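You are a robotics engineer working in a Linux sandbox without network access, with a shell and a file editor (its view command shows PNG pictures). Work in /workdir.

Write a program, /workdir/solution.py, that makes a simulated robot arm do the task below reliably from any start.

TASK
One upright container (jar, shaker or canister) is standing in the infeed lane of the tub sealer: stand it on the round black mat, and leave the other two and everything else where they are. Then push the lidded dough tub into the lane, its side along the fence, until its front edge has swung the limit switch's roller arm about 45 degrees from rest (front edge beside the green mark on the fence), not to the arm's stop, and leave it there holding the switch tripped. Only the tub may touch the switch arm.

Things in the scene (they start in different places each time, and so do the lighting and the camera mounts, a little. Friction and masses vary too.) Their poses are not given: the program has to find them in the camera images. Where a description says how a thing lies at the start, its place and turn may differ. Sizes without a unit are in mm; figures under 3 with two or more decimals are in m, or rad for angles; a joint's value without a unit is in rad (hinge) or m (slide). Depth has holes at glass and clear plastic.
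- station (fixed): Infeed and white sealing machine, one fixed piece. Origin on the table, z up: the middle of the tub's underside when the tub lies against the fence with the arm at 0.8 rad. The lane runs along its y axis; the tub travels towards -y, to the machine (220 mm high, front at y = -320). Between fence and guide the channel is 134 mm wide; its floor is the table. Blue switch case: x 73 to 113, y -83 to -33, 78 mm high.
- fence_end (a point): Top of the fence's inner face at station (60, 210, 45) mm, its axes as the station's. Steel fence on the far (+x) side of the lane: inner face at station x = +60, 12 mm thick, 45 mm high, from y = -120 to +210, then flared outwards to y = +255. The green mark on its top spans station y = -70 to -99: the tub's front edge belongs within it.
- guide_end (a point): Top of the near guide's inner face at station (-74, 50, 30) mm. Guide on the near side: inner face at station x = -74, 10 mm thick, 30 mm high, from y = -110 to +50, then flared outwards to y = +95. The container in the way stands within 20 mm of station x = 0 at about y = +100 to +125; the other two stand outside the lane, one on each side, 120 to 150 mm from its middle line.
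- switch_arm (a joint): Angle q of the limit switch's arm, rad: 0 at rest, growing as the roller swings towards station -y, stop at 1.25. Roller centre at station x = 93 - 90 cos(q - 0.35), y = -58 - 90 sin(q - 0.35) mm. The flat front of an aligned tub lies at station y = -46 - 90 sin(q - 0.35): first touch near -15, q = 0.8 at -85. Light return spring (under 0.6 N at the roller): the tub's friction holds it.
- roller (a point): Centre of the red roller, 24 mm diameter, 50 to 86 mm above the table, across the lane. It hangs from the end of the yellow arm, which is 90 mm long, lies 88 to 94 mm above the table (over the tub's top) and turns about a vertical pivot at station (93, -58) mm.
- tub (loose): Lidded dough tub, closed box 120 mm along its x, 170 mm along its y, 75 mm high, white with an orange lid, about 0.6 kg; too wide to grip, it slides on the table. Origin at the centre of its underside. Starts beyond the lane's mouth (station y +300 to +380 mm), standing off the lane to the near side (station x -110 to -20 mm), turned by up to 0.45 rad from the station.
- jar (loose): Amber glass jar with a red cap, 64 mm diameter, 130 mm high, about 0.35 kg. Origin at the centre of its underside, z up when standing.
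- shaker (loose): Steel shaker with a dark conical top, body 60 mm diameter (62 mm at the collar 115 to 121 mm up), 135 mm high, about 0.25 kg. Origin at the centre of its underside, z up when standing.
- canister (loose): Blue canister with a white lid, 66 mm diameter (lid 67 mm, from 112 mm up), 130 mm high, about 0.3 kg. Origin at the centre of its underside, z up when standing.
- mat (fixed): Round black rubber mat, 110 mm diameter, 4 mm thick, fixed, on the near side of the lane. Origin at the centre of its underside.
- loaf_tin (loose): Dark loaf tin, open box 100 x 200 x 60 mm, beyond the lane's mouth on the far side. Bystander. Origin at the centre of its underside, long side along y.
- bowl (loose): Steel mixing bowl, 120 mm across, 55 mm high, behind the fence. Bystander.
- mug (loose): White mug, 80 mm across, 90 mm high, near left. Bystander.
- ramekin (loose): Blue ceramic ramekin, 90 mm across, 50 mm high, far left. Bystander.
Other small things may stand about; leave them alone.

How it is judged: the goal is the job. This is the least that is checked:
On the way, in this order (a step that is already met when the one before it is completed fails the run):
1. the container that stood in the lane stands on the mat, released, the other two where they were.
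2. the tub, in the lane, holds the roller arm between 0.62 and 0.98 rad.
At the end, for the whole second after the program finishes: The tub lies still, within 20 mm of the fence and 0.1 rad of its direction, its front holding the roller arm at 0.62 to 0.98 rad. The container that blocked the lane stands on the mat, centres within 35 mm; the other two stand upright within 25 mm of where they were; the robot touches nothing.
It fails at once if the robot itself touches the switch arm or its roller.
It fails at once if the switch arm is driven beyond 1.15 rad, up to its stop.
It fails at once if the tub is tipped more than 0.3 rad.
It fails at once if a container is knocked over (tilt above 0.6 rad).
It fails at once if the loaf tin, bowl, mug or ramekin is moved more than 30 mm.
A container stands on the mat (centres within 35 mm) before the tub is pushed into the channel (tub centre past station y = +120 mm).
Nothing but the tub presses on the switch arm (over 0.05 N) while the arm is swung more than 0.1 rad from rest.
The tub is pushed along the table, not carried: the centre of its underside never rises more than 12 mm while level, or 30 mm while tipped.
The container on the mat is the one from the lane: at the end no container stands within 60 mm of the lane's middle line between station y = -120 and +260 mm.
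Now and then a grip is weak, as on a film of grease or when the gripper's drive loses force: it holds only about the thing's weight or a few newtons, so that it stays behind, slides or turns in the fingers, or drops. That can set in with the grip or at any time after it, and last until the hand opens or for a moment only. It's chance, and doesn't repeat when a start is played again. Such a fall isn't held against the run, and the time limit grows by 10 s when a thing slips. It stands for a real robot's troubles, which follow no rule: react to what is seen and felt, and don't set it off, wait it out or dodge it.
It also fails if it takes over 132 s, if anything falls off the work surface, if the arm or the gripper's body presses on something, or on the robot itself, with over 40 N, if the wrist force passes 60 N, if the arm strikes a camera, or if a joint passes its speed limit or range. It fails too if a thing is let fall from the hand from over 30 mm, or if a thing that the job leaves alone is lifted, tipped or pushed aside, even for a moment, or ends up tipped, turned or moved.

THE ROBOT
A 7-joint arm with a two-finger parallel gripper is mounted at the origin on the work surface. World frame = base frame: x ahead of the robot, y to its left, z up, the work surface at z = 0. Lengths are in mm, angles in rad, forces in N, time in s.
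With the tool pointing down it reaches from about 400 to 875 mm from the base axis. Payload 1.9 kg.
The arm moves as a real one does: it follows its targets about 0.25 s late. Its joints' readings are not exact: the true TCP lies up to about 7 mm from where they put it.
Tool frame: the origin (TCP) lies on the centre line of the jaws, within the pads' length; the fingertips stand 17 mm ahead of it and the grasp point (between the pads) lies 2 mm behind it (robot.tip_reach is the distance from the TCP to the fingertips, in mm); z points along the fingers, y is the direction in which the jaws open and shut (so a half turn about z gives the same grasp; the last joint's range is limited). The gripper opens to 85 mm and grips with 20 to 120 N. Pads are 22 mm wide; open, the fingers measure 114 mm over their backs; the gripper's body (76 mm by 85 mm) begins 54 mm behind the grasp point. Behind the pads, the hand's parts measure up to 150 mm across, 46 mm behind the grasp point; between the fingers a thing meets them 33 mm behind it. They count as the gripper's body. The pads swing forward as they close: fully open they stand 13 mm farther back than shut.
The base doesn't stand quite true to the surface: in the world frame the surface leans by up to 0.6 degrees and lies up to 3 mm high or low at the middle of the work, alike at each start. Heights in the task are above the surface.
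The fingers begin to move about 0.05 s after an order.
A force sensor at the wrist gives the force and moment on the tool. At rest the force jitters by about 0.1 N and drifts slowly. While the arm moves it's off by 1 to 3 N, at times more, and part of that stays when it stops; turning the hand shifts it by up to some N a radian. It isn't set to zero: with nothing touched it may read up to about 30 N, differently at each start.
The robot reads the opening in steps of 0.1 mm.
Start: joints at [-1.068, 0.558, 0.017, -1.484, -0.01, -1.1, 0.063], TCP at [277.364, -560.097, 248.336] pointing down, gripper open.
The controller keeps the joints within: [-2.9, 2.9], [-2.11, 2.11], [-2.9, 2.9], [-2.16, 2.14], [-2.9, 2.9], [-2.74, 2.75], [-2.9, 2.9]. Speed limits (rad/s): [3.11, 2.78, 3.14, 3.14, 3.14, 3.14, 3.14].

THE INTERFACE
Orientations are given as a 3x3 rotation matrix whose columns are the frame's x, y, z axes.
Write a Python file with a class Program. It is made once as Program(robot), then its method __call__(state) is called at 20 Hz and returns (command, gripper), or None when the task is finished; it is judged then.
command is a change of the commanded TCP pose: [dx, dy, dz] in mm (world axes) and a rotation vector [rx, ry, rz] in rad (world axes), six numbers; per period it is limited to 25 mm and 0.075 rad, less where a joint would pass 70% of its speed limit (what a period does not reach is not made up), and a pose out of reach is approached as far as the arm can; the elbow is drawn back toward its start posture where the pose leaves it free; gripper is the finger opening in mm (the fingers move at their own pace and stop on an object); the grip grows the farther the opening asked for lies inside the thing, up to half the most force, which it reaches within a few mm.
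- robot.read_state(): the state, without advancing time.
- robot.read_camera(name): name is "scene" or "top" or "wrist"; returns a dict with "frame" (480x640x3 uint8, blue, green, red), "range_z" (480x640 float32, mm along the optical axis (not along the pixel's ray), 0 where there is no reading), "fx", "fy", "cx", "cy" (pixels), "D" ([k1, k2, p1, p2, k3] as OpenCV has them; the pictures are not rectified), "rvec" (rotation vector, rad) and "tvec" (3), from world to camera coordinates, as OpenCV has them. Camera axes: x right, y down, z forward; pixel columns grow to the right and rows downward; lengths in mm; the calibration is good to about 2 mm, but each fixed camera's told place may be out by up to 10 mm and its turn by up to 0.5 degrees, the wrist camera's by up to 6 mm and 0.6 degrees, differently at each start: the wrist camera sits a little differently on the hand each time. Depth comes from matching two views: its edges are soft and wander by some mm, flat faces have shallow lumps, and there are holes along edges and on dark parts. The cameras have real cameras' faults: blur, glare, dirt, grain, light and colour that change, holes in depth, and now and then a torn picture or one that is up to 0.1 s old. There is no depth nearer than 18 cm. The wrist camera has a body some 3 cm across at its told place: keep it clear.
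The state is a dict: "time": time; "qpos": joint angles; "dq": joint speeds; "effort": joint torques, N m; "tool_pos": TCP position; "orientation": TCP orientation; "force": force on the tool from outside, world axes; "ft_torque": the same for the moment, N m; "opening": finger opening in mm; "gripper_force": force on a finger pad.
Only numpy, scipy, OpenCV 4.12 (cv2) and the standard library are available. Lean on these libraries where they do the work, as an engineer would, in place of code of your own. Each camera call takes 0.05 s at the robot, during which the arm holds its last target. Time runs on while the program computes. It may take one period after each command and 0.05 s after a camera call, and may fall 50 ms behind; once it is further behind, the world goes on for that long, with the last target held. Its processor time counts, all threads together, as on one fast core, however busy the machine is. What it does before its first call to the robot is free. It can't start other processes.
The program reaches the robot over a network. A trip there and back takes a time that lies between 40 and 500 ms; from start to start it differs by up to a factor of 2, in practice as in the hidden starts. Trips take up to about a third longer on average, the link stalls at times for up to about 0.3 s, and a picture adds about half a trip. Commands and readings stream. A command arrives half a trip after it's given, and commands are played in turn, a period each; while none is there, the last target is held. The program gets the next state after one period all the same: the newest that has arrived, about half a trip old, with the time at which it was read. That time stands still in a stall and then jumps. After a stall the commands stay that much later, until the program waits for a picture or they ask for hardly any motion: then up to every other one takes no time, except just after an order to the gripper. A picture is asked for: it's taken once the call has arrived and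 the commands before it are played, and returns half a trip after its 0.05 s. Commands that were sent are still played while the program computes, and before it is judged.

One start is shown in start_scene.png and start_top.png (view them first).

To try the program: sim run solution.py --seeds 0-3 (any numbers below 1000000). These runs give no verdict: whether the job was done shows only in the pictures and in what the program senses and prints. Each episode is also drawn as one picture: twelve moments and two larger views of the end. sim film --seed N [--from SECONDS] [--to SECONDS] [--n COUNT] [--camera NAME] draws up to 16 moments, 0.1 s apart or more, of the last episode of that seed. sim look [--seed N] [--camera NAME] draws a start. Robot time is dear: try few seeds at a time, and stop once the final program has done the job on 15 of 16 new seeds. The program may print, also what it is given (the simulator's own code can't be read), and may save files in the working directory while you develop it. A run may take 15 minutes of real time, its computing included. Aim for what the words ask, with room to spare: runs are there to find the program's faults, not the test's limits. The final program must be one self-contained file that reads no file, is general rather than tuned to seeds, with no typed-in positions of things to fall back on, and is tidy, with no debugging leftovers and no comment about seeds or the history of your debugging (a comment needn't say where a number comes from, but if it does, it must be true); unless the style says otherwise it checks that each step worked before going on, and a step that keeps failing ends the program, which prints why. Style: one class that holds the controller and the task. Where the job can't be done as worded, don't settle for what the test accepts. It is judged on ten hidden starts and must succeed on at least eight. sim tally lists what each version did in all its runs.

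View /workdir/start_scene.png

View /workdir/start_top.png

```bash
cd /workdir; ls -la; sim --help; nproc; python3 -c "import cv2,scipy,numpy;print(cv2.__version__,scipy.__version__,numpy.__version__)"; pip list 2>/dev/null
```

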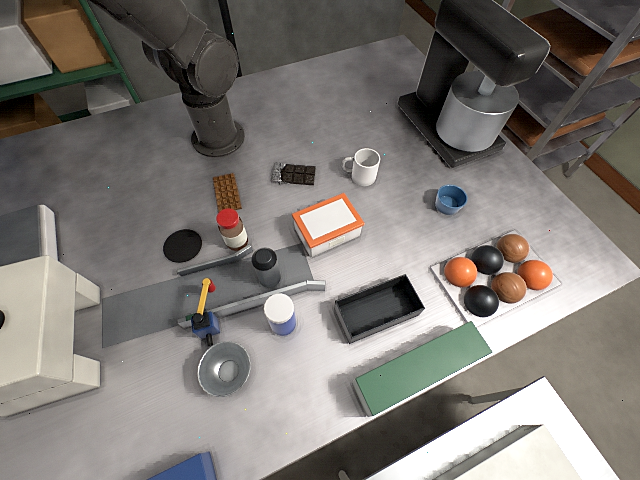

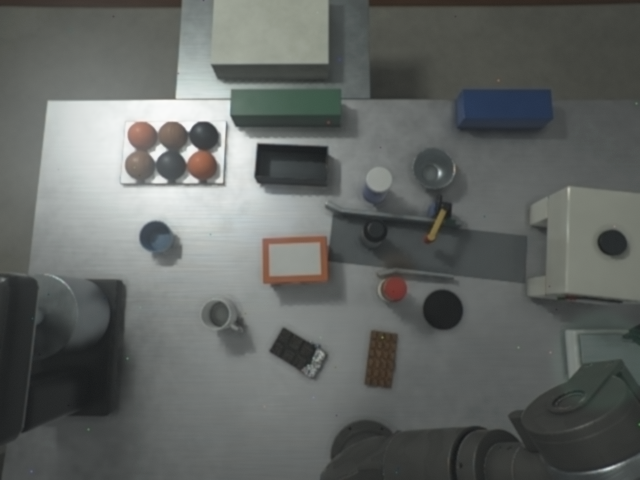

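```text
total 764
drwxr-xr-x  3 agent agent   4096 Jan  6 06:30 .
drwxr-xr-x 23 root  root    4096 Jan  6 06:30 ..
drwxr-xr-x  2 agent agent   4096 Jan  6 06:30 pics
-rw-r--r--  1 agent agent 482340 Jan  1  1970 start_scene.png
-rw-r--r--  1 agent agent 282923 Jan  1  1970 start_top.png
usage: sim [-h] {run,look,film,tally} ...

positional arguments:
  {run,look,film,tally}

options:
  -h, --help            show this help message and exit
4
4.12.0 1.16.1 2.3.5
```

```bash
cd /workdir; for c in run look film tally; do sim $c --help; done; ls pics; for s in 1 2 3; do sim look --seed $s --camera top; sim look --seed $s --camera scene; done; sim look --seed 1 --camera wrist
```

```text
usage: sim run [-h] [--seeds SEEDS] [--film] program

positional arguments:
  program

options:
  -h, --help     show this help message and exit
  --seeds SEEDS
  --film
usage: sim look [-h] [--seed SEED] [--camera CAMERA]

options:
  -h, --help       show this help message and exit
  --seed SEED
  --camera CAMERA
usage: sim film [-h] [--seed SEED] [--from START] [--to STOP] [--n N]
                [--camera CAMERA]

options:
  -h, --help       show this help message and exit
  --seed SEED
  --from START
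  --to STOP
  --n N
  --camera CAMERA
usage: sim tally [-h] [program]

positional arguments:
  program

options:
  -h, --help  show this help message and exit
picture: /workdir/pics/look_1.png
picture: /workdir/pics/look_2.png
picture: /workdir/pics/look_3.png
picture: /workdir/pics/look_4.png
picture: /workdir/pics/look_5.png
picture: /workdir/pics/look_6.png
picture: /workdir/pics/look_7.png
```

```bash
cd /workdir; python3 -c "
import cv2,numpy as np
I=[cv2.imread(f'pics/look_{i}.png') for i in range(1,8)]
print([i.shape for i in I])
cv2.imwrite('m.png',np.vstack([np.hstack(I[i:i+2]) for i in (0,2,4)]))"
```

View /workdir/m.png

View /workdir/pics/look_7.png

```text
[(480, 640, 3), (480, 640, 3), (480, 640, 3), (480, 640, 3), (480, 640, 3), (480, 640, 3), (480, 640, 3)]
```

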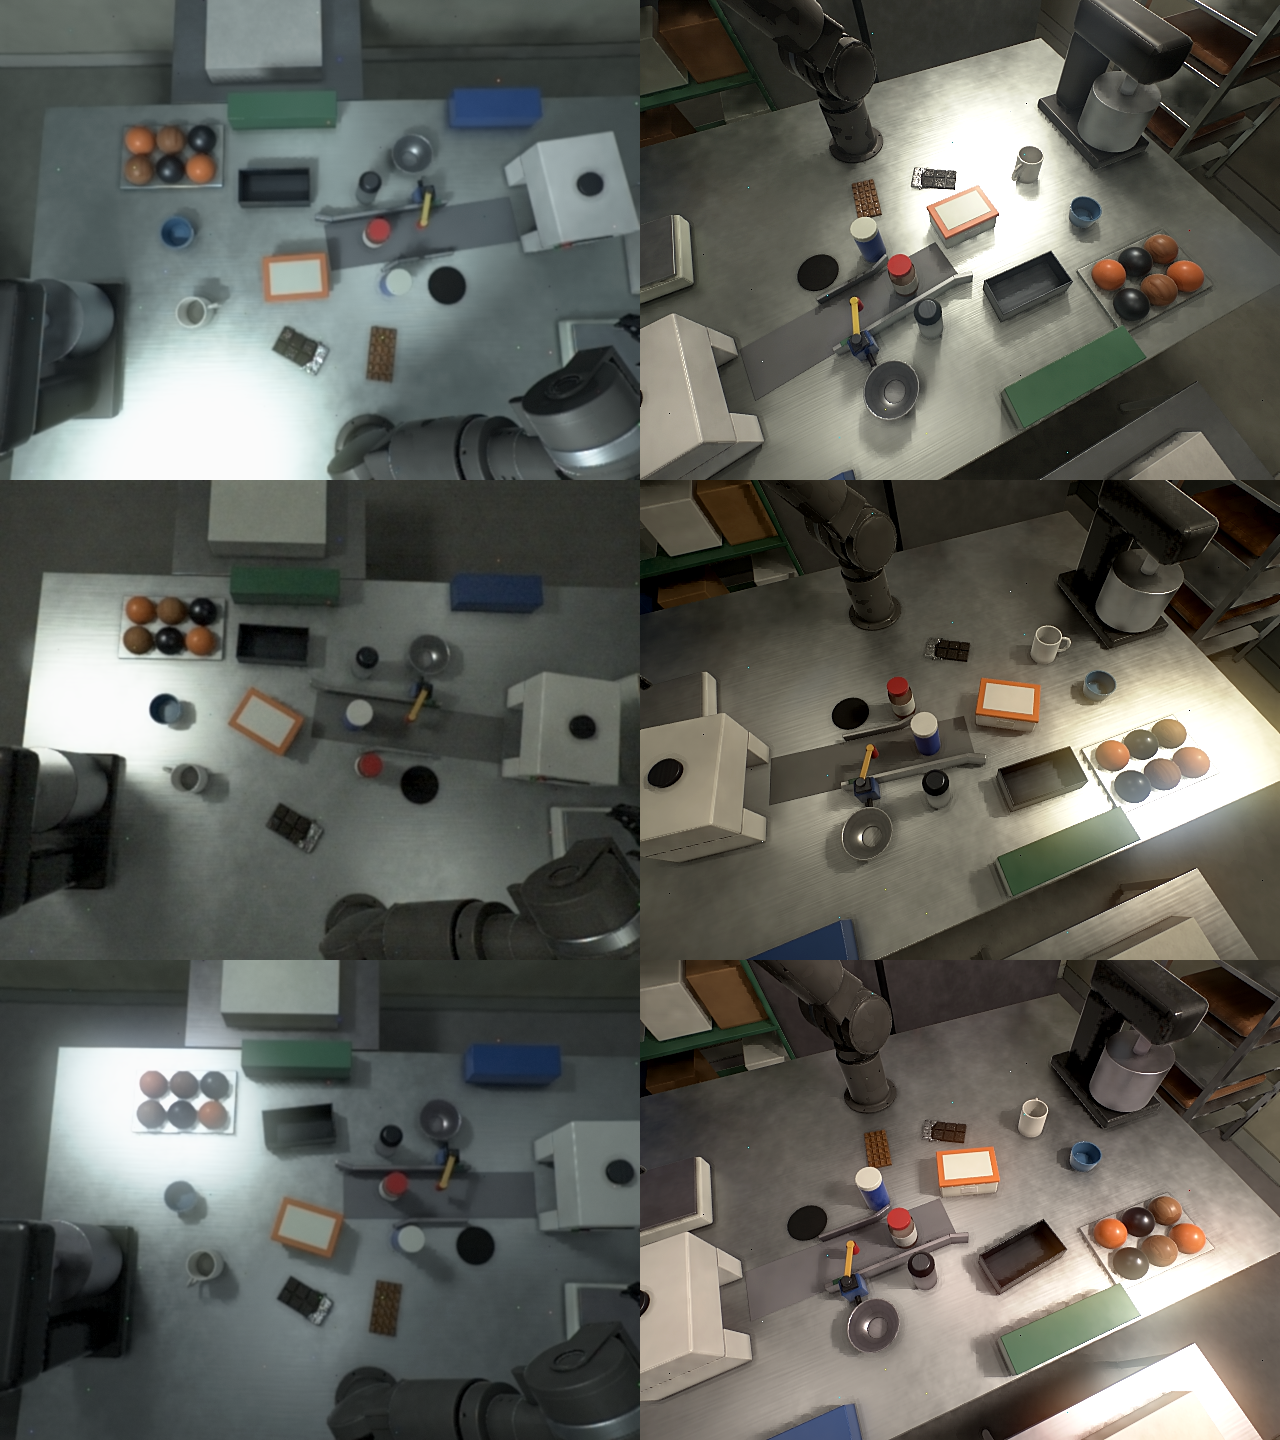

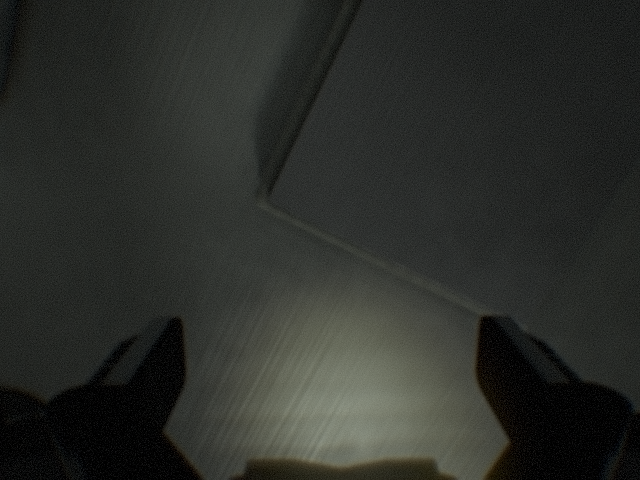

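```bash
cd /workdir; mkdir -p data; cat > grab.py <<'E'
import pickle,time,os,numpy as np
class Program:
    def __init__(s,robot): s.r=robot; print([a for a in dir(robot) if not a.startswith('_')], robot.tip_reach)
    def __call__(s,st):
        d={'state':st}
        print(st)
        for n in ('top','scene','wrist','top'):
            d[n if n not in d else n+'2']=s.r.read_camera(n); print(n,s.r.read_state()['time'])
        k=len(os.listdir('/workdir/data'))
        pickle.dump(d,open(f'/workdir/data/start{k}.pkl','wb'))
        for n in ('top','scene','wrist'): print({k:v for k,v in d[n].items() if k not in('frame','range_z')})
        return None
E
sim run grab.py --seeds 1; ls data
```

```text
seed 1: ran (3.09 s)
  peaks (forces smoothed over 0.04 s; joint_speed as a share of its limit): {'wrist_N': 0.09, 'joint_speed': 0.0}
  printed:
    ['MotionError', 'read_camera', 'read_state', 'tip_reach'] 17.0
    {'time': 0.0, 'qpos': array([-1.06780347,  0.55887873,  0.01739197, -1.48484586, -0.01020325,
           -1.09958968,  0.06258949]), 'dq': array([-0.00180864, -0.00038447,  0.00219689,  0.00170126,  0.00131835,
            0.00192048,  0.00061235]), 'effort': array([ 2.04959617e-01, -7.72593641e+01, -2.24660485e+00,  1.51099853e+01,
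           -6.60877263e-01,  4.42605115e-02,  4.64416792e-02]), 'tool_pos': array([ 277.27457022, -559.78270776,  247.39705192]), 'orientation': array([[ 4.43779081e-01, -8.96135952e-01, -6.94802262e-04],
           [-8.96134726e-01, -4.43779623e-01,  1.48299845e-03],
           [-1.63730731e-03, -3.54872521e-05, -9.99998659e-01]]), 'force': array([ 1.29953983, -8.08980445, -3.69484023]), 'ft_torque': array([ 0.02487999, -0.00690107,  0.00111492]), 'gripper_force': 0.0, 'opening': 85.35900000000001}
    top 0.3083
    scene 0.7583
    wrist 1.225
    top 1.6583
    {'fx': 436.02666666666664, 'fy': 436.02666666666664, 'cx': 319.5, 'cy': 239.5, 'D': array([-0.05,  0.06,  0.  ,  0.  ,  0.  ]), 'rvec': array([ 2.11821009, -2.16178813,  0.15712908]), 'tvec': array([ 145.61793321,  554.93877416, 1156.98646684])}
    {'fx': 332.17777777777775, 'fy': 332.17777777777775, 'cx': 319.5, 'cy': 239.5, 'D': array([ 0.001 , -0.0002,  0.    ,  0.    ,  0.    ]), 'rvec': array([ 2.2412918 ,  1.41789299, -0.38874705]), 'tvec': array([-361.75966877, -339.37828308, 1157.3880372 ])}
    {'fx': 486.50666666666666, 'fy': 486.50666666666666, 'cx': 318.75333333333333, 'cy': 234.54, 'D': array([0., 0., 0., 0., 0.]), 'rvec': array([-0.69676121,  2.97585196,  0.39298204]), 'tvec': array([  6.23970108, 570.54701307, 540.68388067])}
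1 run
start0.pkl
```

```bash
cd /workdir; cat > u.py <<'E'
import pickle,cv2,numpy as np
np.set_printoptions(precision=3,suppress=True,linewidth=150)
def pose(c):
    R=cv2.Rodrigues(np.array(c['rvec'],float))[0]; return R.T,-R.T@np.array(c['tvec'])
def cloud(c):
    K=np.array([[c['fx'],0,c['cx']],[0,c['fy'],c['cy']],[0,0,1]])
    v,u=np.mgrid[:480,:640]
    n=cv2.undistortPoints(np.stack([u,v],-1).reshape(-1,1,2).astype(np.float32),K,np.array(c['D'])).reshape(480,640,2)
    z=c['range_z'];P=np.dstack([n*z[...,None],z]);R,t=pose(c);P=P@R.T+t;P[z==0]=np.nan
    return P
def hv(P,lo=-10,hi=150):
    z=P[...,2];im=cv2.applyColorMap(np.nan_to_num(np.clip((z-lo)/(hi-lo),0,1)*255).astype(np.uint8),cv2.COLORMAP_TURBO);im[np.isnan(z)]=0;return im
E
python3 -c "
from u import *
d=pickle.load(open('data/start0.pkl','rb'))
s=d['state']
for n in ('top','scene','wrist'): print(n,*pose(d[n]),sep='\n')
R,t=pose(d['wrist']);O=s['orientation'];print(O.T@R,O.T@(t-s['tool_pos']))
cv2.imwrite('m.png',np.vstack([np.hstack([d[n]['frame'],hv(cloud(d[n]))]) for n in ('top','scene','wrist')]))
"
```

View /workdir/m.png

```text
top
[[-0.02  -0.988  0.151]
 [-1.     0.021  0.004]
 [-0.007 -0.151 -0.988]]
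[ 376.369  129.916 1228.514]
scene
[[ 0.43   0.774 -0.465]
 [ 0.903 -0.365  0.227]
 [ 0.005 -0.517 -0.856]]
[956.555 -59.577 816.731]
wrist
[[-0.896 -0.429 -0.116]
 [-0.444  0.865  0.233]
 [ 0.     0.26  -0.966]]
[ 312.68  -616.663  373.978]
[[ 0.    -0.966 -0.258]
 [ 1.     0.     0.   ]
 [-0.    -0.258  0.966]] [  66.478   -6.491 -126.69 ]
```

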